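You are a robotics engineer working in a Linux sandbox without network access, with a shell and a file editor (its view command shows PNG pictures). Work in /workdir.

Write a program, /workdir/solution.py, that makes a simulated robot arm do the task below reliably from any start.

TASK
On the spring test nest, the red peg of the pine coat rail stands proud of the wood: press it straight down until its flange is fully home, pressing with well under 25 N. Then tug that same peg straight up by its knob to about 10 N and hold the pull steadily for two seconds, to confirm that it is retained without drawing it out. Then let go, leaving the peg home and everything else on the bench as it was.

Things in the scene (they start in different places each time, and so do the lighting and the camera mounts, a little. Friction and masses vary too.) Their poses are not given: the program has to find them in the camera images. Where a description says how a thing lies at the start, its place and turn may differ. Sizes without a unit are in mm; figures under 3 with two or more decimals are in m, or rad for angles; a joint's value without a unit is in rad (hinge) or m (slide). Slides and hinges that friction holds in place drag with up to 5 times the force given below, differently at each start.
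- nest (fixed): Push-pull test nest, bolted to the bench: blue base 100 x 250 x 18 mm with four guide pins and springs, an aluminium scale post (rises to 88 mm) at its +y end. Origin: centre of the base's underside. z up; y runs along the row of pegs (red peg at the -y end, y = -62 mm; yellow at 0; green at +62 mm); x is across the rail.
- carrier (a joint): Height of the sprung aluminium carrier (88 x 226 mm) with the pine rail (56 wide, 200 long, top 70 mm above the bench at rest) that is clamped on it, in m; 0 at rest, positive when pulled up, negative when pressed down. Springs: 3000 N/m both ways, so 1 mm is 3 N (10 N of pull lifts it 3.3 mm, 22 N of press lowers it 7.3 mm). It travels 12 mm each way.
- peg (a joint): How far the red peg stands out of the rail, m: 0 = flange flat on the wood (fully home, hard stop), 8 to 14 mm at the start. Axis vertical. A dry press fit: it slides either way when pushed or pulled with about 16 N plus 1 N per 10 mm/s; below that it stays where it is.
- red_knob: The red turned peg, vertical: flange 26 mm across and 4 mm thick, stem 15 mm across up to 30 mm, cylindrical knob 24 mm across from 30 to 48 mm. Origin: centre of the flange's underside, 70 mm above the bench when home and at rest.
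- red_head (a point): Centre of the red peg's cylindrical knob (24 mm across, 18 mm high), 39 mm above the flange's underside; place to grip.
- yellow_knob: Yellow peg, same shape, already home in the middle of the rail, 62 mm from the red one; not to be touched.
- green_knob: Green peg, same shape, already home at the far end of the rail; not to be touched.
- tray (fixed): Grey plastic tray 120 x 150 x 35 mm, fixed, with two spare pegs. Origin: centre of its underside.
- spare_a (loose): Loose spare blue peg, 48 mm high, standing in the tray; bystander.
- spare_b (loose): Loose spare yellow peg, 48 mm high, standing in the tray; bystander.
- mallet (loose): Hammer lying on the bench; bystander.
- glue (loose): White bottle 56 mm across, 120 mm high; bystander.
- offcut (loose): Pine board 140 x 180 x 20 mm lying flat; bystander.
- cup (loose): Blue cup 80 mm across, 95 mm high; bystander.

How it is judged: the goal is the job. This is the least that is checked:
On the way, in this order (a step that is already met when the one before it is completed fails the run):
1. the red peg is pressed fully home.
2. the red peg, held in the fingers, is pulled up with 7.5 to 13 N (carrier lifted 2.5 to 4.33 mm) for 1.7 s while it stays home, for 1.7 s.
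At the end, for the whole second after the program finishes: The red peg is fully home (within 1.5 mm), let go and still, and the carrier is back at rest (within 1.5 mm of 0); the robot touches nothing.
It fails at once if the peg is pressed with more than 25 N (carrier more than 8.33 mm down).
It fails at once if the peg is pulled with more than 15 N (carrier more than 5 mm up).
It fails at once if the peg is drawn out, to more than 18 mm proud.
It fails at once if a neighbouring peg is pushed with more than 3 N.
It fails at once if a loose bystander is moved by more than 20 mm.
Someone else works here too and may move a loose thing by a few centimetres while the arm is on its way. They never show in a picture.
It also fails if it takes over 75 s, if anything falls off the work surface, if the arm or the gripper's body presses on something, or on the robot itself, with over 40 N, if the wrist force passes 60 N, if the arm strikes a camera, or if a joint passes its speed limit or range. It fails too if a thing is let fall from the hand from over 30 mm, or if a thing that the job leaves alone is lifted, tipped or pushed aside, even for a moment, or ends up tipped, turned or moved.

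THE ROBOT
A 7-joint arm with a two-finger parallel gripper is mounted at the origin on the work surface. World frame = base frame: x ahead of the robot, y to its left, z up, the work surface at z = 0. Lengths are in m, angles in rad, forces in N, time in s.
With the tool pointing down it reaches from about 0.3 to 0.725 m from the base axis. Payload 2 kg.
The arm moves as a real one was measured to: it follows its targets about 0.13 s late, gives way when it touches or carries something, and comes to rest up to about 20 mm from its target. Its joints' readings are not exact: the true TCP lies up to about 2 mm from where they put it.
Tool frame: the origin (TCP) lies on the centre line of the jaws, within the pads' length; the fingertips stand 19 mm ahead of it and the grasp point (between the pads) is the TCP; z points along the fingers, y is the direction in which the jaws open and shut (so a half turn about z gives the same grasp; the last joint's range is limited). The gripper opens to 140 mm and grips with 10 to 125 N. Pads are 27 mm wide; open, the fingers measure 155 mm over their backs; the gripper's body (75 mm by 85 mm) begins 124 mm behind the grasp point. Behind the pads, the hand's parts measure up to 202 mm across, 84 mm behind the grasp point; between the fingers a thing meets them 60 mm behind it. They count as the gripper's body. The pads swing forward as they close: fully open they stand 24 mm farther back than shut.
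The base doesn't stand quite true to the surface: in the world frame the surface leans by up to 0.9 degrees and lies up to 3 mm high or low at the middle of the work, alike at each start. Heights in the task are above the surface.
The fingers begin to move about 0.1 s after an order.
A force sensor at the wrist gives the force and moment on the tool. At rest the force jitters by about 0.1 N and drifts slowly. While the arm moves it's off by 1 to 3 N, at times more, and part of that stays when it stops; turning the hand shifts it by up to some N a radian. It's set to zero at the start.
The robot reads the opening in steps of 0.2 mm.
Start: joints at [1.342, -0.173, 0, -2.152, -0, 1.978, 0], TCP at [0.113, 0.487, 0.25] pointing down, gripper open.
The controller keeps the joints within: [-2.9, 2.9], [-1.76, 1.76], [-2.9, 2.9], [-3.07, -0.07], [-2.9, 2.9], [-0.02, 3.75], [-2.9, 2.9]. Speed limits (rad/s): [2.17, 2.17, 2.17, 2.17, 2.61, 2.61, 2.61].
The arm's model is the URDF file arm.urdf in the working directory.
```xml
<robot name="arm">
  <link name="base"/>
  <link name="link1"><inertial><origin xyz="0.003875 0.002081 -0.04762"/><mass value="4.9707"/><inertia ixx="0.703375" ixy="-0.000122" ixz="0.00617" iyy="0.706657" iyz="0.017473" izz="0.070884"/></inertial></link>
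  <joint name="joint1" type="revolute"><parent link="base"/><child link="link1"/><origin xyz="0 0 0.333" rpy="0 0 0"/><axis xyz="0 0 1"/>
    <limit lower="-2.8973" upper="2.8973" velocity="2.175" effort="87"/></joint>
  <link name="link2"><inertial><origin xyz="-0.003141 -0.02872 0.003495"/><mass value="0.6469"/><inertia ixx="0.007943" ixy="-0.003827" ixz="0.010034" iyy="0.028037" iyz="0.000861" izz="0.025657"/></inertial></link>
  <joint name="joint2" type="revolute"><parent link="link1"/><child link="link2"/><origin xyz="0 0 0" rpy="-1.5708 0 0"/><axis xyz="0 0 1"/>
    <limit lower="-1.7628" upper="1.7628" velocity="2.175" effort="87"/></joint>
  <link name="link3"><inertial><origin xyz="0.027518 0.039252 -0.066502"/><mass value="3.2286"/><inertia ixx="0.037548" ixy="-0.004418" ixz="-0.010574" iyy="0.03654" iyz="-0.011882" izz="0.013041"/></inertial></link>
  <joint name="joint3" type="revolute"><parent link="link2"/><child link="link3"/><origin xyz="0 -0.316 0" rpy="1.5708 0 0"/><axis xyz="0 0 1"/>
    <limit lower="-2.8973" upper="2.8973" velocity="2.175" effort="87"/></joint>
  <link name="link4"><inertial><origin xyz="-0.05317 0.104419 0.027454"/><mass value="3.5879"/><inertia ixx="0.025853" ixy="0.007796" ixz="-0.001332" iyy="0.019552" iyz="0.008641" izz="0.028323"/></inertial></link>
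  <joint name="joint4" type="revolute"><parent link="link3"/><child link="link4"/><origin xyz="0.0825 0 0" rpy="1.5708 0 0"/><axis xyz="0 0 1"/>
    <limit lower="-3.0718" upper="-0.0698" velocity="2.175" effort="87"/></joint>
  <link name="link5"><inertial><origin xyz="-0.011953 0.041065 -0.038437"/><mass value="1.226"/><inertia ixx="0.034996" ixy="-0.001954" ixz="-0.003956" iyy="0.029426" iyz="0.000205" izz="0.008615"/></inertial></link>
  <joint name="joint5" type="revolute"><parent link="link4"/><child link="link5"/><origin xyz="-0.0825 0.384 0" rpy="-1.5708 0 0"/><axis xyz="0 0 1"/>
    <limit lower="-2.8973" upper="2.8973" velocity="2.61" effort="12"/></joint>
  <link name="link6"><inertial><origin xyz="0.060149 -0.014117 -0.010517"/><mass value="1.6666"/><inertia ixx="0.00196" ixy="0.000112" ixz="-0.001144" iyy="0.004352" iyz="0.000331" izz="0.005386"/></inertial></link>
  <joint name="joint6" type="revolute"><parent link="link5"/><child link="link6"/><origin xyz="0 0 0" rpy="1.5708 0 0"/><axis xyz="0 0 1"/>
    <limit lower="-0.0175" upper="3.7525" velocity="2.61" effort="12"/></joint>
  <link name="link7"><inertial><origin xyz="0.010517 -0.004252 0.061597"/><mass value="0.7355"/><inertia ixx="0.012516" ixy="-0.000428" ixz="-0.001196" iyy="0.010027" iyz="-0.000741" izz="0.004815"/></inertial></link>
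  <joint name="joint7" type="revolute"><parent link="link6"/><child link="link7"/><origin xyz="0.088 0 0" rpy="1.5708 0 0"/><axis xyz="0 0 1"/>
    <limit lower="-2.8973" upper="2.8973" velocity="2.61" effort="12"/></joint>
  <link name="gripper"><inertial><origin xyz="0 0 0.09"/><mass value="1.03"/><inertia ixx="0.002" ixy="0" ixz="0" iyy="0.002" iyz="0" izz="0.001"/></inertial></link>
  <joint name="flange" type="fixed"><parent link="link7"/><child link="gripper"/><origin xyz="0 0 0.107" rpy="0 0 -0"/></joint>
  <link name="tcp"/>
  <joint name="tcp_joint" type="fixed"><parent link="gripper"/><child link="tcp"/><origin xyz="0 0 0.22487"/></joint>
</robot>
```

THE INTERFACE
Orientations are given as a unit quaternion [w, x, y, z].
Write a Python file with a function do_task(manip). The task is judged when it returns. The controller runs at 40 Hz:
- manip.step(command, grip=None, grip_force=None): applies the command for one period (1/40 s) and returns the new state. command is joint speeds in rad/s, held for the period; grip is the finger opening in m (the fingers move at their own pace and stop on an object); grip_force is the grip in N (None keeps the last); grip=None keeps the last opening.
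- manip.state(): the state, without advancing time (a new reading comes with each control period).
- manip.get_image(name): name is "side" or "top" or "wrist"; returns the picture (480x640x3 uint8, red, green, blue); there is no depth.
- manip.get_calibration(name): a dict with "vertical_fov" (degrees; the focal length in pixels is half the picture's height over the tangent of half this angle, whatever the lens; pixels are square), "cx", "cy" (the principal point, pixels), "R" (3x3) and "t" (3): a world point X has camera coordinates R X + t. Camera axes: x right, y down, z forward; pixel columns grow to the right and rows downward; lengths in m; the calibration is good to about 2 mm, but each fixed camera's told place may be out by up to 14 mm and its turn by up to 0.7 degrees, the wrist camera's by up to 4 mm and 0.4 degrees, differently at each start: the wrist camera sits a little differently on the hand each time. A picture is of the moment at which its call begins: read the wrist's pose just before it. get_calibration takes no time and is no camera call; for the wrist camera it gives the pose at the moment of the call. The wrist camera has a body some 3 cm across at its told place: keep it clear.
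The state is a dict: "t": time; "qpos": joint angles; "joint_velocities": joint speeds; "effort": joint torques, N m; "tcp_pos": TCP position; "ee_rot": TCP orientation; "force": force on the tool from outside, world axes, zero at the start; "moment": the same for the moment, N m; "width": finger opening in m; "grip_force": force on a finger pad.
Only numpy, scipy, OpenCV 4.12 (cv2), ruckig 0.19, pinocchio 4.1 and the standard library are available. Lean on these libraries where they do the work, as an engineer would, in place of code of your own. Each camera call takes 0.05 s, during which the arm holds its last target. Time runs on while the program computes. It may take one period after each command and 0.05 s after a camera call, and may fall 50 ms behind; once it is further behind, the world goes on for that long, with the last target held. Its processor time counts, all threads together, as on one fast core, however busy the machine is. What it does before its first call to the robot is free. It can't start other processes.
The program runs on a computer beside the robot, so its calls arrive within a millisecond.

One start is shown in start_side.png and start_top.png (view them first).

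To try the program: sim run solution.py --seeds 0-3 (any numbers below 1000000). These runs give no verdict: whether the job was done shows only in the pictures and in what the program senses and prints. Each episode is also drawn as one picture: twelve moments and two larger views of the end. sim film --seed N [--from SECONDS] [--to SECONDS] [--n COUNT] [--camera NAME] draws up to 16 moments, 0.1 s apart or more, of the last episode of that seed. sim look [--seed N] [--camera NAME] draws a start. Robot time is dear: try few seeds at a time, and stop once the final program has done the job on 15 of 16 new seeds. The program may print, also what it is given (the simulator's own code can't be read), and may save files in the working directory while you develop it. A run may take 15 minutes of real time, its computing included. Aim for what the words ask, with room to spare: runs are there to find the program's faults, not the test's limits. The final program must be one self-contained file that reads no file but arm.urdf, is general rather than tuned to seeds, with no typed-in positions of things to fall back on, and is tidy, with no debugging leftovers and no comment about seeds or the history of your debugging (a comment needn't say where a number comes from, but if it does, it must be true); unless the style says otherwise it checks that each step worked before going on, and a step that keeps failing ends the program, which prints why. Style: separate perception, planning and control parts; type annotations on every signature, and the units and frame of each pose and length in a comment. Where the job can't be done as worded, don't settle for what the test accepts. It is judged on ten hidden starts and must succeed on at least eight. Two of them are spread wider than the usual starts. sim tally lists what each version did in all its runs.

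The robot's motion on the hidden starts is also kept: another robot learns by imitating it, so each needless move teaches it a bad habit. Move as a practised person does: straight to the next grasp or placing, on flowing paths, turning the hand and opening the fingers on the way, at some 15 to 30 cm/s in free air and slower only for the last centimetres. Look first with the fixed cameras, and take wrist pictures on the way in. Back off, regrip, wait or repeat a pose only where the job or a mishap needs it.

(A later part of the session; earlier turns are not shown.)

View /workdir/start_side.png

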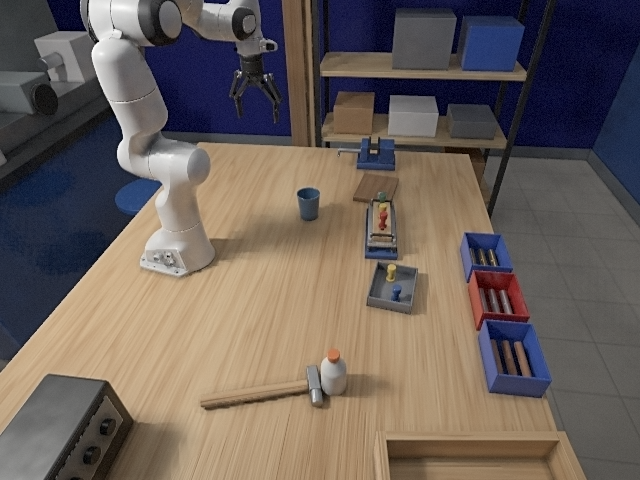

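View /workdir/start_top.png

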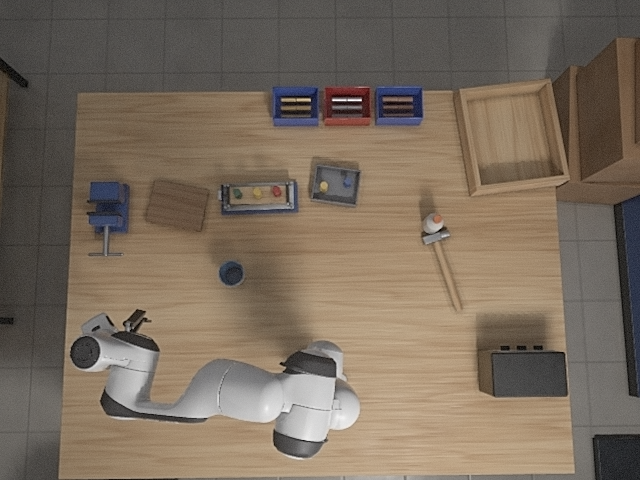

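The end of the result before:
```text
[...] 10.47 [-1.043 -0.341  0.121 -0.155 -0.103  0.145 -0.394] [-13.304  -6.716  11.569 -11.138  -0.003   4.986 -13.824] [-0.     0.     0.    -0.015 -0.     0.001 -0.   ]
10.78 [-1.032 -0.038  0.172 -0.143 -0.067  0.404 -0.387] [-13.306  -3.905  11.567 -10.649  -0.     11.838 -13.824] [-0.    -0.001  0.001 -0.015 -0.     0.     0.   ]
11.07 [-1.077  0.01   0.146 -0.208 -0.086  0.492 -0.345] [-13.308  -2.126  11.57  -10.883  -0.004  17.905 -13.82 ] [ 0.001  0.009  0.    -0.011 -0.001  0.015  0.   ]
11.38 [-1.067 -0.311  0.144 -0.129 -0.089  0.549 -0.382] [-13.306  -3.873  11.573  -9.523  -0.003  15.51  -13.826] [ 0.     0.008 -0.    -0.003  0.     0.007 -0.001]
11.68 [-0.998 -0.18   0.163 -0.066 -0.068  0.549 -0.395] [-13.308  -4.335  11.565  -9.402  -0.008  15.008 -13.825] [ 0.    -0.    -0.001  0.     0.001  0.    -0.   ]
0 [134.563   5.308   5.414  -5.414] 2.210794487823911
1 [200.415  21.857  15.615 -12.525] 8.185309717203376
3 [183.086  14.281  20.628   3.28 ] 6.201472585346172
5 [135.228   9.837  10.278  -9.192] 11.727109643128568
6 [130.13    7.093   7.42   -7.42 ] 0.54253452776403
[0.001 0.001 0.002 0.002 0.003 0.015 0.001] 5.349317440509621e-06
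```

```bash
cd /workdir; cat > dev/t4.py <<'E'
import pickle,glob,numpy as np,pinocchio as pin
np.set_printoptions(precision=3,suppress=True,linewidth=200)
m=pin.buildModelFromUrdf('arm.urdf');d=m.createData();F=m.getFrameId('tcp')
for off in (0,0.1,0.16,0.22487):
  A=[];b=[]
  for f in sorted(glob.glob('data/p*.pkl')):
    log,ims,p,yaw=pickle.load(open(f,'rb'))
    for l in log:
        q=l['qpos'];e=l['qc']-q;v=l['joint_velocities']
        J=pin.computeFrameJacobian(m,d,q,F,pin.LOCAL_WORLD_ALIGNED).copy()
        pin.framesForwardKinematics(m,d,q);r=-off*d.oMf[F].rotation[:,2]
        Jv=J[:3]-pin.skew(r)@J[3:];Jw=J[3:]
        A.append(np.column_stack([np.diag(e),Jv.T@Jv@e,Jw.T@Jw@e,-np.diag(v),-Jv.T@Jv@v,-Jw.T@Jw@v,np.eye(7)]))
        b.append(l['effort']-pin.computeGeneralizedGravity(m,d,q))
  A=np.vstack(A);b=np.concatenate(b);x=np.linalg.lstsq(A,b,rcond=None)[0]
  print(off,x[:9],x[9:18],x[18:],(A@x-b).reshape(-1,7).std(0))
E
python dev/t4.py
```

```text
0 [    66.183     58.225     19.127     16.075 -16657.139     35.117      7.851    256.858     -7.362] [  9.596   9.818 -17.348   5.05  -10.885   7.325   1.052  29.492  -0.943] [ 0.132 -0.268  0.198  0.352 -0.141  0.206 -0.367] [0.123 0.219 0.119 0.332 0.077 0.313 0.05 ]
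0.1 [    55.214     45.51      16.906     17.879 -12083.485     32.308      7.398    317.112      3.815] [ 8.296  7.944  0.804  5.291 -8.319  6.063  0.944 36.112  0.649] [-0.055 -0.2    0.156  0.241 -0.076  0.148 -0.239] [0.142 0.152 0.067 0.226 0.058 0.226 0.036]
0.16 [   49.461    37.063    16.434    19.719 -6977.499    29.791     7.219   347.163     8.315] [ 7.585  6.822 11.19   5.423 -5.099  4.819  0.901 39.303  1.292] [-0.127 -0.17   0.152  0.18  -0.045  0.104 -0.188] [0.154 0.131 0.055 0.156 0.041 0.14  0.031]
0.22487 [ 45.469  28.726  17.084  22.252 546.856  26.565   7.177 365.576   9.555] [ 7.048  5.853 19.428  5.516 -0.13   3.132  0.889 41.115  1.474] [-0.14  -0.159  0.173  0.133 -0.026  0.055 -0.174] [0.161 0.123 0.06  0.097 0.03  0.051 0.03 ]
```

```bash
cd /workdir; cat > dev/t5.py <<'E'
import pickle,glob,numpy as np,pinocchio as pin
np.set_printoptions(precision=3,suppress=True,linewidth=200)
m=pin.buildModelFromUrdf('arm.urdf');d=m.createData();F=m.getFrameId('tcp')
Kq=np.diag([40,30,50,25,35,25,10.]);Dq=np.diag([4,6,5,5,3,2,1.])
A=[];b=[];V=[]
for f in sorted(glob.glob('data/p*.pkl')):
    log,ims,p,yaw=pickle.load(open(f,'rb'))
    for lp,l in zip(log,log[1:]):
        q=l['qpos'];e=l['qc']-q;v=l['joint_velocities'];de=l['qc']-lp['qc']
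        J=pin.computeFrameJacobian(m,d,q,F,pin.LOCAL_WORLD_ALIGNED).copy()
        Jv=J[:3];Jw=J[3:]
        K=Kq+400*Jv.T@Jv+15*Jw.T@Jw
        A.append(np.column_stack([Kq@e,Jv.T@Jv@e,Jw.T@Jw@e,-Dq@v,-Jv.T@Jv@v,-Jw.T@Jw@v,-K@de]))
        b.append(l['effort']-pin.computeGeneralizedGravity(m,d,q));V.append(v)
A=np.vstack(A);b=np.concatenate(b);x=np.linalg.lstsq(A,b,rcond=None)[0]
print(x,(A@x-b).reshape(-1,7).std(0),(A@x-b).reshape(-1,7).mean(0))
print(np.linalg.inv(J@np.linalg.inv(K)@J.T))
b=b.reshape(-1,7);V=np.array(V)
for j in range(7): print(j,[np.median(b[(s*V[:,j]>.005)&(s*V[:,j]<.05),j]) for s in (1,-1)])
E
python dev/t5.py 2>/dev/null
```

```text
[  1.08  356.72    9.914   0.851  29.288   1.7     1.803] [0.278 0.52  0.192 0.479 0.09  0.358 0.045] [ 0.197  0.195  0.41  -0.169  0.039 -0.105  0.142]
[[ 987.166 -281.258  107.72   107.752  229.125   -8.844]
 [-281.258  653.387  -60.482 -104.117 -105.833  -14.373]
 [ 107.72   -60.482  599.642   56.266  100.068   -0.352]
 [ 107.752 -104.117   56.266  100.084   35.534    8.304]
 [ 229.125 -105.833  100.068   35.534  140.996   -5.081]
 [  -8.844  -14.373   -0.352    8.304   -5.081   24.762]]
0 [np.float64(nan), np.float64(-0.8449142948639383)]
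1 [np.float64(-0.03834124993725396), np.float64(-2.984216221614183)]
2 [np.float64(nan), np.float64(-0.5273712489867883)]
3 [np.float64(1.5085236543866927), np.float64(-0.21519063400518057)]
4 [np.float64(nan), np.float64(nan)]
5 [np.float64(0.5045972187399794), np.float64(-0.5066076111698097)]
6 [np.float64(nan), np.float64(-0.3897117936419262)]
```

```bash
cd /workdir; cat > dev/t5.py <<'E'
import pickle,glob,numpy as np,pinocchio as pin
np.set_printoptions(precision=3,suppress=True,linewidth=200)
m=pin.buildModelFromUrdf('arm.urdf');d=m.createData();F=m.getFrameId('tcp')
Kq=np.diag([40,30,50,25,35,25,10.]);Dq=np.diag([4,6,5,5,3,2,1.])
for slow in (1,0):
 for dl in (0,1,2,3):
  A=[];b=[]
  for f in sorted(glob.glob('data/p*.pkl')):
    log,ims,p,yaw=pickle.load(open(f,'rb'))
    for i in range(4,len(log)):
        l=log[i]
        if log[i]['t']-log[i-4]['t']>.11: continue
        q=l['qpos'];e=log[i-dl]['qc']-q;v=l['joint_velocities']
        if slow and np.abs(v).max()>.03:continue
        J=pin.computeFrameJacobian(m,d,q,F,pin.LOCAL_WORLD_ALIGNED).copy()
        Jv=J[:3];Jw=J[3:]
        A.append(np.column_stack([Kq@e,Jv.T@Jv@e,Jw.T@Jw@e,-Dq@v,-Jv.T@Jv@v,-Jw.T@Jw@v,np.eye(7)]))
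        b.append(l['effort']-pin.computeGeneralizedGravity(m,d,q))
  A=np.vstack(A);b=np.concatenate(b);x=np.linalg.lstsq(A,b,rcond=None)[0]
  print(slow,dl,x,(A@x-b).reshape(-1,7).std(0))
E
python dev/t5.py 2>/dev/null
```

```text
1 0 [  1.191 330.565 -12.184   2.302   2.761  -2.326  -0.004  -0.338  -0.096   0.358  -0.1     0.225  -0.375] [0.118 0.196 0.116 0.194 0.088 0.152 0.049]
1 1 [  1.163 345.684  -9.954   1.931  -0.459  -1.532  -0.047  -0.295  -0.112   0.32   -0.093   0.219  -0.352] [0.095 0.2   0.098 0.19  0.081 0.158 0.044]
1 2 [  1.133 352.699  -7.313   1.592  -9.609  -0.015  -0.096  -0.274  -0.132   0.294  -0.085   0.211  -0.325] [0.086 0.217 0.086 0.196 0.074 0.164 0.039]
1 3 [  1.103 353.946  -4.583   1.3   -22.542   1.986  -0.146  -0.268  -0.153   0.277  -0.076   0.202  -0.296] [0.089 0.239 0.081 0.207 0.069 0.171 0.036]
0 0 [  0.965 280.623  15.726   0.956  39.224   1.982  -0.299  -0.37   -0.519   0.244  -0.031   0.074  -0.016] [0.339 0.602 0.314 0.457 0.109 0.268 0.1  ]
0 1 [  1.154 296.116  16.847   1.024  33.375   1.823  -0.278  -0.284  -0.605   0.241  -0.019   0.104  -0.001] [0.253 0.534 0.287 0.43  0.088 0.31  0.061]
0 2 [  1.25  304.023  18.601   0.939  25.852   1.691  -0.309  -0.246  -0.65    0.242  -0.002   0.122   0.003] [0.184 0.492 0.254 0.434 0.068 0.331 0.031]
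0 3 [  1.234 306.825  20.937   0.732  17.621   1.512  -0.388  -0.254  -0.649   0.242   0.017   0.124   0.001] [0.167 0.492 0.223 0.458 0.059 0.327 0.057]
```

```bash
cd /workdir; cat > solution.py <<'E'
"""Press the red peg of the coat rail home, proof-pull it at 10 N, and let go.

One grasp of the knob, jaws across the rail, serves for the press and the pull.
Units are m, rad, s and N. Poses, directions and forces are in the world (robot
base) frame unless a comment says otherwise.
"""
from __future__ import annotations

from collections import deque
from dataclasses import dataclass
from typing import Any

import cv2
import numpy as np
import pinocchio as pin
import ruckig
from scipy.interpolate import BSpline

Array = np.ndarray
UP = np.array([0.0, 0.0, 1.0])  # unit vector, world
DT = 1 / 40  # s, control period

# The workpiece.
KNOB_DIAMETER = 0.024  # m
# The peg as cylinders: radius, bottom, top in m, measured from the knob's centre.
PEG_SHAPE = ((0.013, -0.039, -0.035), (0.0075, -0.035, -0.009), (0.012, -0.009, 0.009))
HEAD_HEIGHT = 0.120  # m above the bench, centre of the knob when 11 mm proud
ROW_LENGTH = 0.124  # m, red peg to green peg
LEAST_PROUD = 0.008  # m, the peg stands out by at least this at the start
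CARRIER_STIFFNESS = 3000.0  # N/m


class TaskError(Exception):
    """A step of the job did not work; the message says why."""


# ------------------------------------------------------------------ perception

@dataclass
class View:
    """A picture with its pinhole model: pixel ~ K (R X + t) for a world point X."""

    image: Array  # RGB, uint8
    K: Array  # intrinsics, pixels
    R: Array  # rotation, world to camera
    t: Array  # m, camera frame

    @property
    def centre(self) -> Array:
        """The camera's place (m, world)."""
        return -self.R.T @ self.t

    def project(self, points: Array) -> Array:
        """Pixels (column, row) of points (m, world)."""
        scaled = (points @ self.R.T + self.t) @ self.K.T
        return scaled[..., :2] / scaled[..., 2:]

    def ray(self, pixel: Array) -> Array:
        """Unit direction (world) of the line of sight through a pixel."""
        direction = self.R.T @ np.linalg.solve(self.K, np.append(pixel, 1.0))
        return direction / np.linalg.norm(direction)


@dataclass
class Rail:
    head: Array  # m, world: centre of the red knob
    heading: float  # rad about world z: direction from the red peg to the green one


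def take_view(manip: Any, camera: str) -> View:
    """Take a picture together with the camera's pose at that moment."""
    calibration = manip.get_calibration(camera)
    image = manip.get_image(camera)
    focal = image.shape[0] / 2 / np.tan(np.radians(calibration["vertical_fov"]) / 2)  # pixels
    K = np.array([[focal, 0, calibration["cx"]], [0, focal, calibration["cy"]], [0, 0, 1]])
    return View(image, K, np.asarray(calibration["R"]), np.asarray(calibration["t"]))


def colour_ratios(image: Array) -> tuple[Array, Array]:
    """log(red / green) and log(green / blue), which hardly depend on brightness."""
    logs = np.log(cv2.GaussianBlur(image.astype(np.float32), (0, 0), 1.0) + 8.0)
    return logs[..., 0] - logs[..., 1], logs[..., 1] - logs[..., 2]


def strongest_spots(contrast: Array) -> tuple[Array, Array]:
    """Cells (column, row) and values of a map's highest local maxima."""
    is_peak = (contrast == cv2.dilate(contrast, np.ones((5, 5), np.uint8))) & (contrast > 0.02)
    rows, columns = np.nonzero(is_peak)
    best = np.argsort(-contrast[rows, columns])[:40]
    return np.column_stack([columns[best], rows[best]]), contrast[rows[best], columns[best]]


def find_rail(view: View) -> Rail | None:
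    """Find the red, yellow and green pegs in a row, in a fixed camera's picture."""
    corner = np.array([0.2, -0.7, HEAD_HEIGHT])  # m, world: corner of the searched plane
    cell, size = 0.004, (150, 350)  # m per cell; cells along world x and y
    to_pixels = view.K @ np.column_stack([view.R[:, :2] * cell, view.R @ corner + view.t])
    plan = cv2.warpPerspective(view.image, to_pixels, size, borderMode=cv2.BORDER_REPLICATE,
                               flags=cv2.INTER_LINEAR | cv2.WARP_INVERSE_MAP)
    reddish, yellowish = (
        cv2.GaussianBlur(ratio, (0, 0), 0.005 / cell) - cv2.GaussianBlur(ratio, (0, 0), 0.016 / cell)
        for ratio in colour_ratios(plan))
    reds, red_contrast = strongest_spots(reddish)
    greens, green_contrast = strongest_spots(-reddish)
    if not len(reds) or not len(greens):
        return None

    middles = (reds[:, None] + greens) // 2
    yellow_contrast = cv2.dilate(yellowish, np.ones((3, 3), np.uint8))[middles[..., 1], middles[..., 0]]
    lengths = np.linalg.norm(reds[:, None] - greens, axis=2) * cell  # m
    score = (np.cbrt(red_contrast[:, None] * green_contrast * yellow_contrast)
             * np.exp(-((lengths - ROW_LENGTH) / 0.02) ** 2))
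    red, green = np.unravel_index(score.argmax(), score.shape)
    if score[red, green] < 0.07:
        return None
    along = greens[green] - reds[red]
    return Rail(corner + np.append(reds[red] * cell, 0.0), float(np.arctan2(along[1], along[0])))


def peg_silhouette(view: View, head: Array) -> tuple[Array, float]:
    """Centroid (pixel) and area (pixels) of a peg whose knob is at head (m, world)."""
    angles = np.linspace(0, 2 * np.pi, 32, endpoint=False)
    circle = np.column_stack([np.cos(angles), np.sin(angles), np.zeros_like(angles)])
    zoom, side = 3, 480  # canvas cells per pixel; canvas size in cells
    middle = view.project(head)
    canvas = np.zeros((side, side), np.uint8)
    for radius, bottom, top in PEG_SHAPE:
        rims = head + np.vstack([radius * circle + height * UP for height in (bottom, top)])
        outline = np.rint((view.project(rims) - middle) * zoom + side / 2).astype(np.int32)
        cv2.fillConvexPoly(canvas, cv2.convexHull(outline), 1)
    moments = cv2.moments(canvas, binaryImage=True)
    centroid = np.array([moments["m10"], moments["m01"]]) / moments["m00"]
    return middle + (centroid - side / 2) / zoom, moments["m00"] / zoom ** 2


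class KnobTracker:
    """Triangulates the red knob from wrist pictures taken on the way in."""

    SEARCH_RADIUS = 0.055  # m around the present estimate
    SIGHT_ERROR = 0.004  # rad, of one line of sight

    def __init__(self, guess: Array) -> None:
        """guess: the knob's centre (m, world) according to a fixed camera."""
        self.head = guess.copy()  # m, world
        self.sightings = 0
        self._information = np.diag(1 / np.array([0.03, 0.03, 0.006]) ** 2)  # 1/m^2
        self._weighted_sum = self._information @ guess  # 1/m

    def update(self, view: View) -> None:
        """Refine the estimate, if the picture shows the whole peg."""
        pixel = self._knob_pixel(view)
        if pixel is None:
            return
        ray = view.ray(pixel)
        spread = self.SIGHT_ERROR * np.linalg.norm(self.head - view.centre)  # m
        weight = (np.eye(3) - np.outer(ray, ray)) / spread ** 2
        self._information = self._information + weight
        self._weighted_sum = self._weighted_sum + weight @ view.centre
        self.head = np.linalg.solve(self._information, self._weighted_sum)
        self.sightings += 1

    def _knob_pixel(self, view: View) -> Array | None:
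        """Pixel of the knob's centre, from the nearest red patch of the peg's size."""
        expected = view.project(self.head)
        reach = self.SEARCH_RADIUS * view.K[0, 0] / np.linalg.norm(self.head - view.centre)  # pixels
        bounds = view.image.shape[1::-1]
        low = np.clip(expected - 1.5 * reach, 0, bounds).astype(int)
        high = np.clip(expected + 1.5 * reach, 0, bounds).astype(int)
        if np.any(high - low < reach):
            return None
        red_green, green_blue = colour_ratios(view.image[low[1]:high[1], low[0]:high[0]])
        mask = np.minimum(red_green, red_green - green_blue) > 0.15
        _, _, stats, centroids = cv2.connectedComponentsWithStats(mask.astype(np.uint8))

        patches = centroids[1:] + low
        for index in np.argsort(np.linalg.norm(patches - expected, axis=1)):
            if np.linalg.norm(patches[index] - expected) > reach:
                break
            ray = view.ray(patches[index])
            head = view.centre + ray * (self.head[2] - view.centre[2]) / ray[2]  # m, world
            centroid, area = peg_silhouette(view, head)
            if 0.75 < stats[index + 1, cv2.CC_STAT_AREA] / area < 1.5:
                # Stem and flange draw the patch's centroid away from the knob.
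                return patches[index] - (centroid - view.project(head))
        return None


# -------------------------------------------------------------------- planning

@dataclass
class Pose:
    """A TCP pose with the fingers pointing straight down."""

    position: Array  # m, world
    yaw: float  # rad about world z, of the tool's x axis

    @property
    def rotation(self) -> Array:
        """Rotation from the tool frame to the world."""
        cos, sin = np.cos(self.yaw), np.sin(self.yaw)
        return np.array([[cos, sin, 0.0], [sin, -cos, 0.0], [0.0, 0.0, -1.0]])


class Motion:
    """A jerk-limited run along a path, turning on the way and easing in at the end."""

    SPEED = 0.28  # m/s

    def __init__(self, points: Array, yaws: tuple[float, float], braking: float) -> None:
        """points: the path (m, world); yaws: first and last (rad); braking in m/s^2."""
        self._points, self._yaws = points, yaws
        self._arc = np.append(0.0, np.cumsum(np.linalg.norm(np.diff(points, axis=0), axis=1)))  # m
        limits = ruckig.InputParameter(1)
        limits.target_position = [self._arc[-1]]
        limits.max_velocity, limits.max_jerk = [self.SPEED], [3.0]
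        limits.max_acceleration, limits.min_acceleration = [0.6], [-braking]
        self._profile = ruckig.Trajectory(1)
        ruckig.Ruckig(1).calculate(limits, self._profile)
        self.duration: float = self._profile.duration  # s

    def remaining(self, time: float) -> float:
        """Path length (m) still to go, time (s) after the start."""
        return self._arc[-1] - self._profile.at_time(float(np.clip(time, 0, self.duration)))[0][0]

    def pose(self, time: float) -> Pose:
        """The pose (world), time (s) after the start."""
        done = self._arc[-1] - self.remaining(time)  # m
        share = min(done / (0.85 * self._arc[-1]), 1.0)
        yaw = self._yaws[0] + (self._yaws[1] - self._yaws[0]) * share ** 2 * (3 - 2 * share)
        return Pose(np.array([np.interp(done, self._arc, axis) for axis in self._points.T]), yaw)


class Correction:
    """A shift of the path (m, world) that glides to each new value asked of it."""

    def __init__(self) -> None:
        self._limits = ruckig.InputParameter(3)
        self._limits.max_velocity = [0.08] * 3
        self._limits.max_acceleration = [0.4] * 3
        self._limits.max_jerk = [3.0] * 3
        self._profile = ruckig.Trajectory(3)
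        self._began = 0.0  # s
        ruckig.Ruckig(3).calculate(self._limits, self._profile)

    def aim(self, shift: Array, time: float) -> None:
        """Head for shift (m, world) from time (s) on."""
        limits = self._limits
        limits.current_position, limits.current_velocity, limits.current_acceleration = self._state(time)
        limits.target_position = shift.tolist()
        ruckig.Ruckig(3).calculate(limits, self._profile)
        self._began = time

    def shift(self, time: float) -> Array:
        """The shift (m, world) at time (s)."""
        return np.array(self._state(time)[0])

    def _state(self, time: float) -> tuple[list[float], list[float], list[float]]:
        return self._profile.at_time(float(np.clip(time - self._began, 0, self._profile.duration)))


def grasp_yaw(rail: Rail, start_yaw: float) -> float:
    """Yaw (rad, world) that puts the jaws across the rail with the least turning.

    The knob is round, so the jaws may stand a little askew to spare the last joint.
    """
    bearing = np.arctan2(rail.head[1], rail.head[0])  # rad; the last joint is bearing - yaw
    square = rail.heading + np.pi * np.arange(-2, 3)
    feasible = np.clip(square, bearing - 2.6, bearing + 2.6)
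    usable = feasible[np.abs(feasible - square) < 0.35]
    return float(usable[np.argmin(np.abs(usable - start_yaw))])


def plan_approach(start: Pose, rail: Rail) -> Motion:
    """One sweep: level above everything on the bench, round a bend, and down onto the knob."""
    above = rail.head + 0.13 * UP  # m, world: corner of the bend
    entry = rail.head + 0.06 * UP  # m, world: the path is vertical from here on
    middle = (start.position + above) / 2
    middle[:2] *= max(1.0, 0.42 / np.linalg.norm(middle[:2]))  # stay clear of the base
    bend = above + (middle - above) * min(0.8, 0.16 / np.linalg.norm(middle - above))
    curve = BSpline([0, 0, 0, 1, 2, 3, 3, 3], np.array([start.position, middle, bend, above, entry]), 2)
    points = np.vstack([curve(np.linspace(0, 3, 300)), rail.head])
    return Motion(points, (start.yaw, grasp_yaw(rail, start.yaw)), braking=0.15)


def plan_retreat(start: Pose) -> Motion:
    """Straight up until the fingertips are well above the pegs."""
    return Motion(np.array([start.position, start.position + 0.08 * UP]), (start.yaw, start.yaw), braking=0.5)


# --------------------------------------------------------------------- control

class Arm:
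    """Position and force control on top of the arm's own soft, lagging servo."""

    LAG = 0.14  # s by which the joints follow their targets
    TRIM_RATE = 4.0  # 1/s, integral action against joint friction and sag
    MAX_TRIM = 0.05  # rad
    MAX_SPEED = 1.9  # rad/s
    MOVING_JOINTS = [0, 1, 3, 4, 5, 6]  # the third joint stays put, keeping the elbow up
    # Approximate stiffness of the servo: per joint (N m/rad) and at the TCP (N/m, N m/rad).
    JOINT_STIFFNESS = np.diag([40.0, 30.0, 50.0, 25.0, 35.0, 25.0, 10.0])
    TCP_STIFFNESS = np.diag([400.0] * 3 + [15.0] * 3)
    SPRING = 500.0  # N/m, between the TCP and its anchor in force control
    ADMITTANCE = 0.005  # m/s of anchor speed per N of force error
    MAX_ANCHOR_SPEED = 0.05  # m/s

    def __init__(self, manip: Any) -> None:
        self._model = pin.buildModelFromUrdf("arm.urdf")
        self._data = self._model.createData()
        self._tcp = self._model.getFrameId("tcp")
        self._manip = manip
        self.state: dict[str, Any] = manip.state()
        self._target = np.array(self.state["qpos"])  # rad, the servo's joint target
        self._joints = self._target.copy()  # rad, the latest inverse kinematics solution
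        self._trim = np.zeros(7)  # rad
        self._forces: deque[Array] = deque([np.array(self.state["force"])], maxlen=8)  # N, raw
        self._zero = np.zeros(3)  # N, what the sensor reads with no load
        self._anchor = self.position  # m, world
        rotation = self._placement(self._target).rotation
        self.yaw = float(np.arctan2(rotation[1, 0], rotation[0, 0]))  # rad, world, as commanded

    @property
    def time(self) -> float:
        """The robot's clock (s)."""
        return self._manip.state()["t"]

    @property
    def position(self) -> Array:
        """The measured TCP position (m, world)."""
        return np.array(self.state["tcp_pos"])

    @property
    def speed(self) -> float:
        """The measured TCP speed (m/s)."""
        return float(np.linalg.norm(self._jacobian(self._joints)[:3] @ self.state["joint_velocities"]))

    def force(self, readings: int = 3) -> Array:
        """Force on the tool (N, world), averaged over the latest readings."""
        return np.mean(list(self._forces)[-readings:], axis=0) - self._zero

    def zero_force(self) -> None:
        """Take the latest readings as no load."""
        self._zero = np.mean(self._forces, axis=0)

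    def track(self, due: Pose, ahead: Pose, opening: float) -> None:
        """One period of position control.

        due is where the TCP should be now and ahead where it should be one LAG later
        (world); opening is the gap between the fingers (m).
        """
        error = self._solve(due) - self._manip.state()["qpos"]  # rad
        self._trim = np.clip(self._trim + self.TRIM_RATE * DT * error, -self.MAX_TRIM, self.MAX_TRIM)
        self._send(self._solve(ahead) + self._trim, opening)
        self._anchor = self.position

    def exert(self, lift: float, opening: float) -> None:
        """One period of force control: lift (N, along world +z) and no sideways force.

        The TCP is drawn by a soft spring whose anchor moves with the force error, so
        the force builds gently whether the peg gives way or not. opening is in m.
        """
        velocity = self.ADMITTANCE * (lift * UP + self.force())  # m/s, world
        self._anchor = self._anchor + DT * np.clip(velocity, -self.MAX_ANCHOR_SPEED, self.MAX_ANCHOR_SPEED)
        joints = self._solve(Pose(self.position, self.yaw))
        jacobian = self._jacobian(joints)
        stiffness = self.JOINT_STIFFNESS + jacobian.T @ self.TCP_STIFFNESS @ jacobian  # N m/rad
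        torque = jacobian[:3].T @ (self.SPRING * (self._anchor - self.position))  # N m
        self._send(joints + self._trim + np.linalg.solve(stiffness, torque), opening)

    def _send(self, target: Array, opening: float) -> None:
        """Move the servo's target towards target (rad) and the fingers to opening (m)."""
        target = np.clip(target, self._model.lowerPositionLimit + 0.05, self._model.upperPositionLimit - 0.05)
        speeds = (target - self._target) / DT  # rad/s
        speeds /= max(1.0, np.abs(speeds).max() / self.MAX_SPEED)
        self._target = self._target + speeds * DT
        self.state = self._manip.step(speeds, grip=opening, grip_force=GRIP_FORCE)
        self._forces.append(np.array(self.state["force"]))

    def _placement(self, joints: Array) -> pin.SE3:
        """The TCP's pose (m, world) at joints (rad)."""
        pin.framesForwardKinematics(self._model, self._data, joints)
        return self._data.oMf[self._tcp].copy()

    def _jacobian(self, joints: Array) -> Array:
        """The TCP's Jacobian (world axes) at joints (rad)."""
        return pin.computeFrameJacobian(self._model, self._data, joints, self._tcp, pin.LOCAL_WORLD_ALIGNED)

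    def _solve(self, pose: Pose) -> Array:
        """Joints (rad) for a pose (world) near the one last solved for."""
        joints = self._joints.copy()
        for _ in range(3):
            reached = self._placement(joints)
            error = np.append(pose.position - reached.translation, pin.log3(pose.rotation @ reached.rotation.T))
            jacobian = self._jacobian(joints)[:, self.MOVING_JOINTS]
            joints[self.MOVING_JOINTS] += np.linalg.solve(jacobian.T @ jacobian + 1e-4 * np.eye(6), jacobian.T @ error)
        self._joints, self.yaw = joints, pose.yaw
        return joints


# --------------------------------------------------------------------- the job

OPEN, SHUT = 0.060, 0.0  # m between the fingers
GRIP_FORCE = 70.0  # N
PRESS_FORCES = (20.5, 22.5)  # N; the second only if the first does not seat the peg
PULL_FORCE = 10.0  # N
PULL_TIME = 2.2  # s, the two seconds asked for and a little to spare
PICTURE_MARKS = (0.22, 0.14, 0.08, 0.04)  # m of path still to go at each wrist picture


def locate_rail(manip: Any) -> Rail:
    """Find the rail from above, or failing that from the side."""
    for camera in ("top", "top", "side"):
        rail = find_rail(take_view(manip, camera))
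        if rail is not None:
            return rail
    raise TaskError("the fixed cameras show no row of red, yellow and green pegs")


def reach_knob(manip: Any, arm: Arm, rail: Rail) -> None:
    """Sweep to the knob, steering by wrist pictures, and come to rest around it."""
    motion = plan_approach(Pose(arm.position, arm.yaw), rail)
    tracker, correction = KnobTracker(rail.head), Correction()
    marks = deque(PICTURE_MARKS)
    began = arm.time + Arm.LAG
    resting = 0  # periods
    while resting < 6:
        time = arm.time - began
        picture_due = bool(marks) and motion.remaining(time) < marks[0]
        # The target stands still during a picture, so it is sent a little further first.
        lead = Arm.LAG + (DT if picture_due else 0.0)
        due, ahead = motion.pose(time), motion.pose(time + lead)
        due.position += correction.shift(time)
        ahead.position += correction.shift(time + lead)
        arm.track(due, ahead, OPEN)

        if picture_due:
            marks.popleft()
            tracker.update(take_view(manip, "wrist"))
            correction.aim(tracker.head - rail.head, time + lead)
            if len(marks) <= 1 and not tracker.sightings:
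                raise TaskError("the wrist camera does not find the red knob")
        if motion.remaining(time) < 0.1 and np.linalg.norm(arm.force()) > 12.0:
            raise TaskError("the fingers met something on the way down")
        miss = np.linalg.norm(arm.position - tracker.head)  # m
        resting = resting + 1 if miss < 0.003 and arm.speed < 0.008 else 0
        if time > motion.duration + 3.0:
            raise TaskError(f"the hand does not settle; it is {miss * 1e3:.1f} mm from the knob")
    print(f"At the knob, seen in {tracker.sightings} wrist pictures.")


def grip_knob(arm: Arm) -> None:
    """Close on the knob, letting it centre the hand between the pads."""
    arm.zero_force()
    deadline = arm.time + 2.5
    gripping = 0  # periods
    while gripping < 6:
        arm.exert(0.0, SHUT)
        gripping = gripping + 1 if arm.state["grip_force"] > 0.6 * GRIP_FORCE else 0
        if arm.time > deadline:
            raise TaskError("the grip does not build up")
    check_grip(arm)


def check_grip(arm: Arm) -> None:
    """Raise unless the fingers are as far apart as the knob is wide."""
    if abs(arm.state["width"] - KNOB_DIAMETER) > 0.004:
        raise TaskError(f"the knob is not in the fingers (opening {arm.state['width'] * 1e3:.1f} mm)")


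def rest_height(arm: Arm) -> float:
    """Height (m, world) at which the TCP, holding the peg, would leave the carrier unloaded."""
    return arm.position[2] + arm.force()[2] / CARRIER_STIFFNESS


def press_home(arm: Arm) -> None:
    """Press until the peg has slid in and stands against its stop."""
    proud = rest_height(arm)  # m, world
    for force in PRESS_FORCES:
        heights: deque[float] = deque(maxlen=12)  # m, world
        deadline = arm.time + 8.0
        stalled = False
        while not stalled and arm.time < deadline:
            arm.exert(-force, SHUT)
            check_grip(arm)
            heights.append(arm.position[2])
            stalled = (len(heights) == heights.maxlen and heights[0] - heights[-1] < 0.0005
                       and arm.force(6)[2] > force - 1.0)
        slid = proud - rest_height(arm)  # m
        if stalled and slid > LEAST_PROUD - 0.0015:
            print(f"Peg home: it slid {slid * 1e3:.1f} mm and stopped under {arm.force(6)[2]:.1f} N.")
            return
    raise TaskError(f"the peg is not home under {force} N; it slid {slid * 1e3:.1f} mm")


def proof_pull(arm: Arm) -> None:
    """Pull with PULL_FORCE for PULL_TIME without a break, watching that the peg stays in."""
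    home = rest_height(arm)  # m, world
    deadline = arm.time + 12.0
    pulls: list[float] = []  # N, since the pull last came into tolerance
    while len(pulls) * DT < PULL_TIME:
        arm.exert(PULL_FORCE, SHUT)
        check_grip(arm)
        pull = -arm.force(6)[2]
        pulls = pulls + [pull] if abs(pull - PULL_FORCE) < 1.2 else []
        if rest_height(arm) - home > 0.004:
            raise TaskError("the peg is not retained: it comes out under the pull")
        if arm.time > deadline:
            raise TaskError("the pull does not steady")
    print(f"Peg retained: {min(pulls):.1f} to {max(pulls):.1f} N held for {PULL_TIME} s.")


def let_go(arm: Arm) -> None:
    """Ease the load off, so that the carrier does not spring, then open and lift clear."""
    deadline = arm.time + 4.0
    while abs(arm.force()[2]) > 1.0 and arm.time < deadline:
        arm.exert(0.0, SHUT)
    deadline = arm.time + 2.0
    while arm.state["width"] < KNOB_DIAMETER + 0.012:
        arm.exert(0.0, OPEN)
        if arm.time > deadline:
            raise TaskError("the fingers do not open")
    motion = plan_retreat(Pose(arm.position, arm.yaw))
    began = arm.time + Arm.LAG
    while (time := arm.time - began) < motion.duration + 0.1:
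        arm.track(motion.pose(time), motion.pose(time + Arm.LAG), OPEN)


def do_task(manip: Any) -> None:
    """Do the job, or stop and say which step did not work."""
    arm = Arm(manip)
    try:
        reach_knob(manip, arm, locate_rail(manip))
        try:
            grip_knob(arm)
            press_home(arm)
            proof_pull(arm)
        finally:
            let_go(arm)
    except TaskError as error:
        print(f"Stopped: {error}.")
E
cat > dev/tail.py <<'E'

import pickle as _p, time as _t
_do=do_task
class _W:
    def __init__(s,m): s.m=m;s.log=[];s.ims=[];s.phase='';s.heads=[]
    def step(s,c,grip=None,grip_force=None):
        r=s.m.step(c,grip=grip,grip_force=grip_force);s.log.append(dict(r,cmd=np.array(c),phase=s.phase));return r
    def state(s): return s.m.state()
    def get_calibration(s,n): return s.m.get_calibration(n)
    def get_image(s,n):
        c=s.m.get_calibration(n);st=s.m.state();i=s.m.get_image(n);s.ims.append((n,i,c,st));return i
def do_task(manip):
    w=_W(manip);g=globals()
    def wrap(n):
        f=g[n]
        def h(*a):
            w.phase=n;return f(*a)
        g[n]=h
    for n in ('reach_knob','grip_knob','press_home','proof_pull','let_go'):wrap(n)
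    u=KnobTracker.update
    def up(s,v):
        b=s.head.copy();u(s,v);w.heads.append(s.head.copy());print('head',(s.head*1e3).round(1),((s.head-b)*1e3).round(1))
    KnobTracker.update=up
    try:_do(w)
    finally:
        for n in ('wrist','side'):w.get_image(n)
        f=f'data/r{_t.time_ns()}.pkl';print(f);_p.dump((w.log,w.ims,w.heads),open(f,'wb'))
E
cat > dev/run.sh <<'E'
cd /workdir; cat solution.py dev/tail.py > dev/logged.py; sim run dev/logged.py --seeds $1
E
cat > dev/t6.py <<'E'
import sys;sys.path.insert(0,'.')
from solution import *
import pickle,glob
np.set_printoptions(precision=1,suppress=True)
def mk(im,c):
    f=240/np.tan(np.radians(c['vertical_fov'])/2);return View(im,np.array([[f,0,c['cx']],[0,f,c['cy']],[0,0,1]]),c['R'],c['t'])
if __name__=='__main__':
  for f in sorted(glob.glob('data/p*.pkl')):
    log,ims,p,yaw=pickle.load(open(f,'rb'));p[2]=.12
    k=KnobTracker(p)
    for im,c,st in ims[:4]:
        k.update(mk(im,c));print(k.sightings,k.head*1e3)
    m=plan_approach(Pose(np.array([.113,.487,.25]),1.342),Rail(p,yaw))
    for t in np.arange(0,m.duration,.3):print(round(t,1),m.pose(t).position*1e3,round(m.pose(t).yaw,2),round(m.remaining(t),3))
  c=Correction();print(c.shift(1));c.aim(np.array([.02,0,.01]),1.);print(c.shift(.9),c.shift(1.3)*1e3,c.shift(3)*1e3)
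E
python dev/t6.py
```

```text
1 [598.2  46.5 119.7]
2 [598.1  46.8 120.2]
3 [597.8  47.  121.1]
4 [598.   47.1 121.1]
0.0 [113. 487. 250.] 1.34 0.768
0.3 [122.8 478.5 250. ] 1.34 0.755
0.6 [169.5 437.9 250. ] 1.35 0.693
0.9 [232.8 382.9 250. ] 1.36 0.609
1.2 [296.2 327.8 250. ] 1.37 0.525
1.5 [359.6 272.8 250. ] 1.39 0.441
1.8 [423.  217.7 250. ] 1.41 0.357
2.1 [486.4 162.6 250. ] 1.43 0.273
2.4 [546.1 110.7 250. ] 1.44 0.194
2.7 [594.3  68.8 238.8] 1.44 0.129
3.0 [615.   50.8 196.5] 1.44 0.077
3.3 [616.   50.  157.8] 1.44 0.038
3.6 [616.   50.  132.6] 1.44 0.013
3.9 [616.   50.  120.9] 1.44 0.001
1 [ 553.6 -337.3  120.5]
2 [ 553.8 -337.3  120.3]
3 [ 553.8 -337.4  120. ]
4 [ 553.9 -337.5  119.6]
0.0 [113. 487. 250.] 1.34 1.01
0.3 [121.  476.7 250. ] 1.34 0.997
0.6 [158.7 427.8 250. ] 1.36 0.935
0.9 [209.3 360.9 250. ] 1.4 0.852
1.2 [259.  293.2 250. ] 1.47 0.768
1.5 [307.4 224.6 250. ] 1.55 0.684
1.8 [354.1 154.7 250. ] 1.64 0.6
2.1 [397.8  83.  250. ] 1.73 0.516
2.4 [435.8   8.1 250. ] 1.82 0.432
2.7 [462.4 -71.5 250. ] 1.89 0.348
3.0 [ 487.6 -151.7  250. ] 1.95 0.264
3.3 [ 510.8 -225.7  250. ] 1.97 0.186
3.6 [ 529.1 -284.   235. ] 1.98 0.122
3.9 [ 535.8 -305.5  191.3] 1.98 0.071
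4.2 [ 536.  -306.   154.2] 1.98 0.034
4.5 [ 536.  -306.   130.6] 1.98 0.011
4.8 [ 536.  -306.   120.4] 1.98 0.0
[0. 0. 0.]
[0. 0. 0.] [10.  0.  5.] [20.  0. 10.]
```

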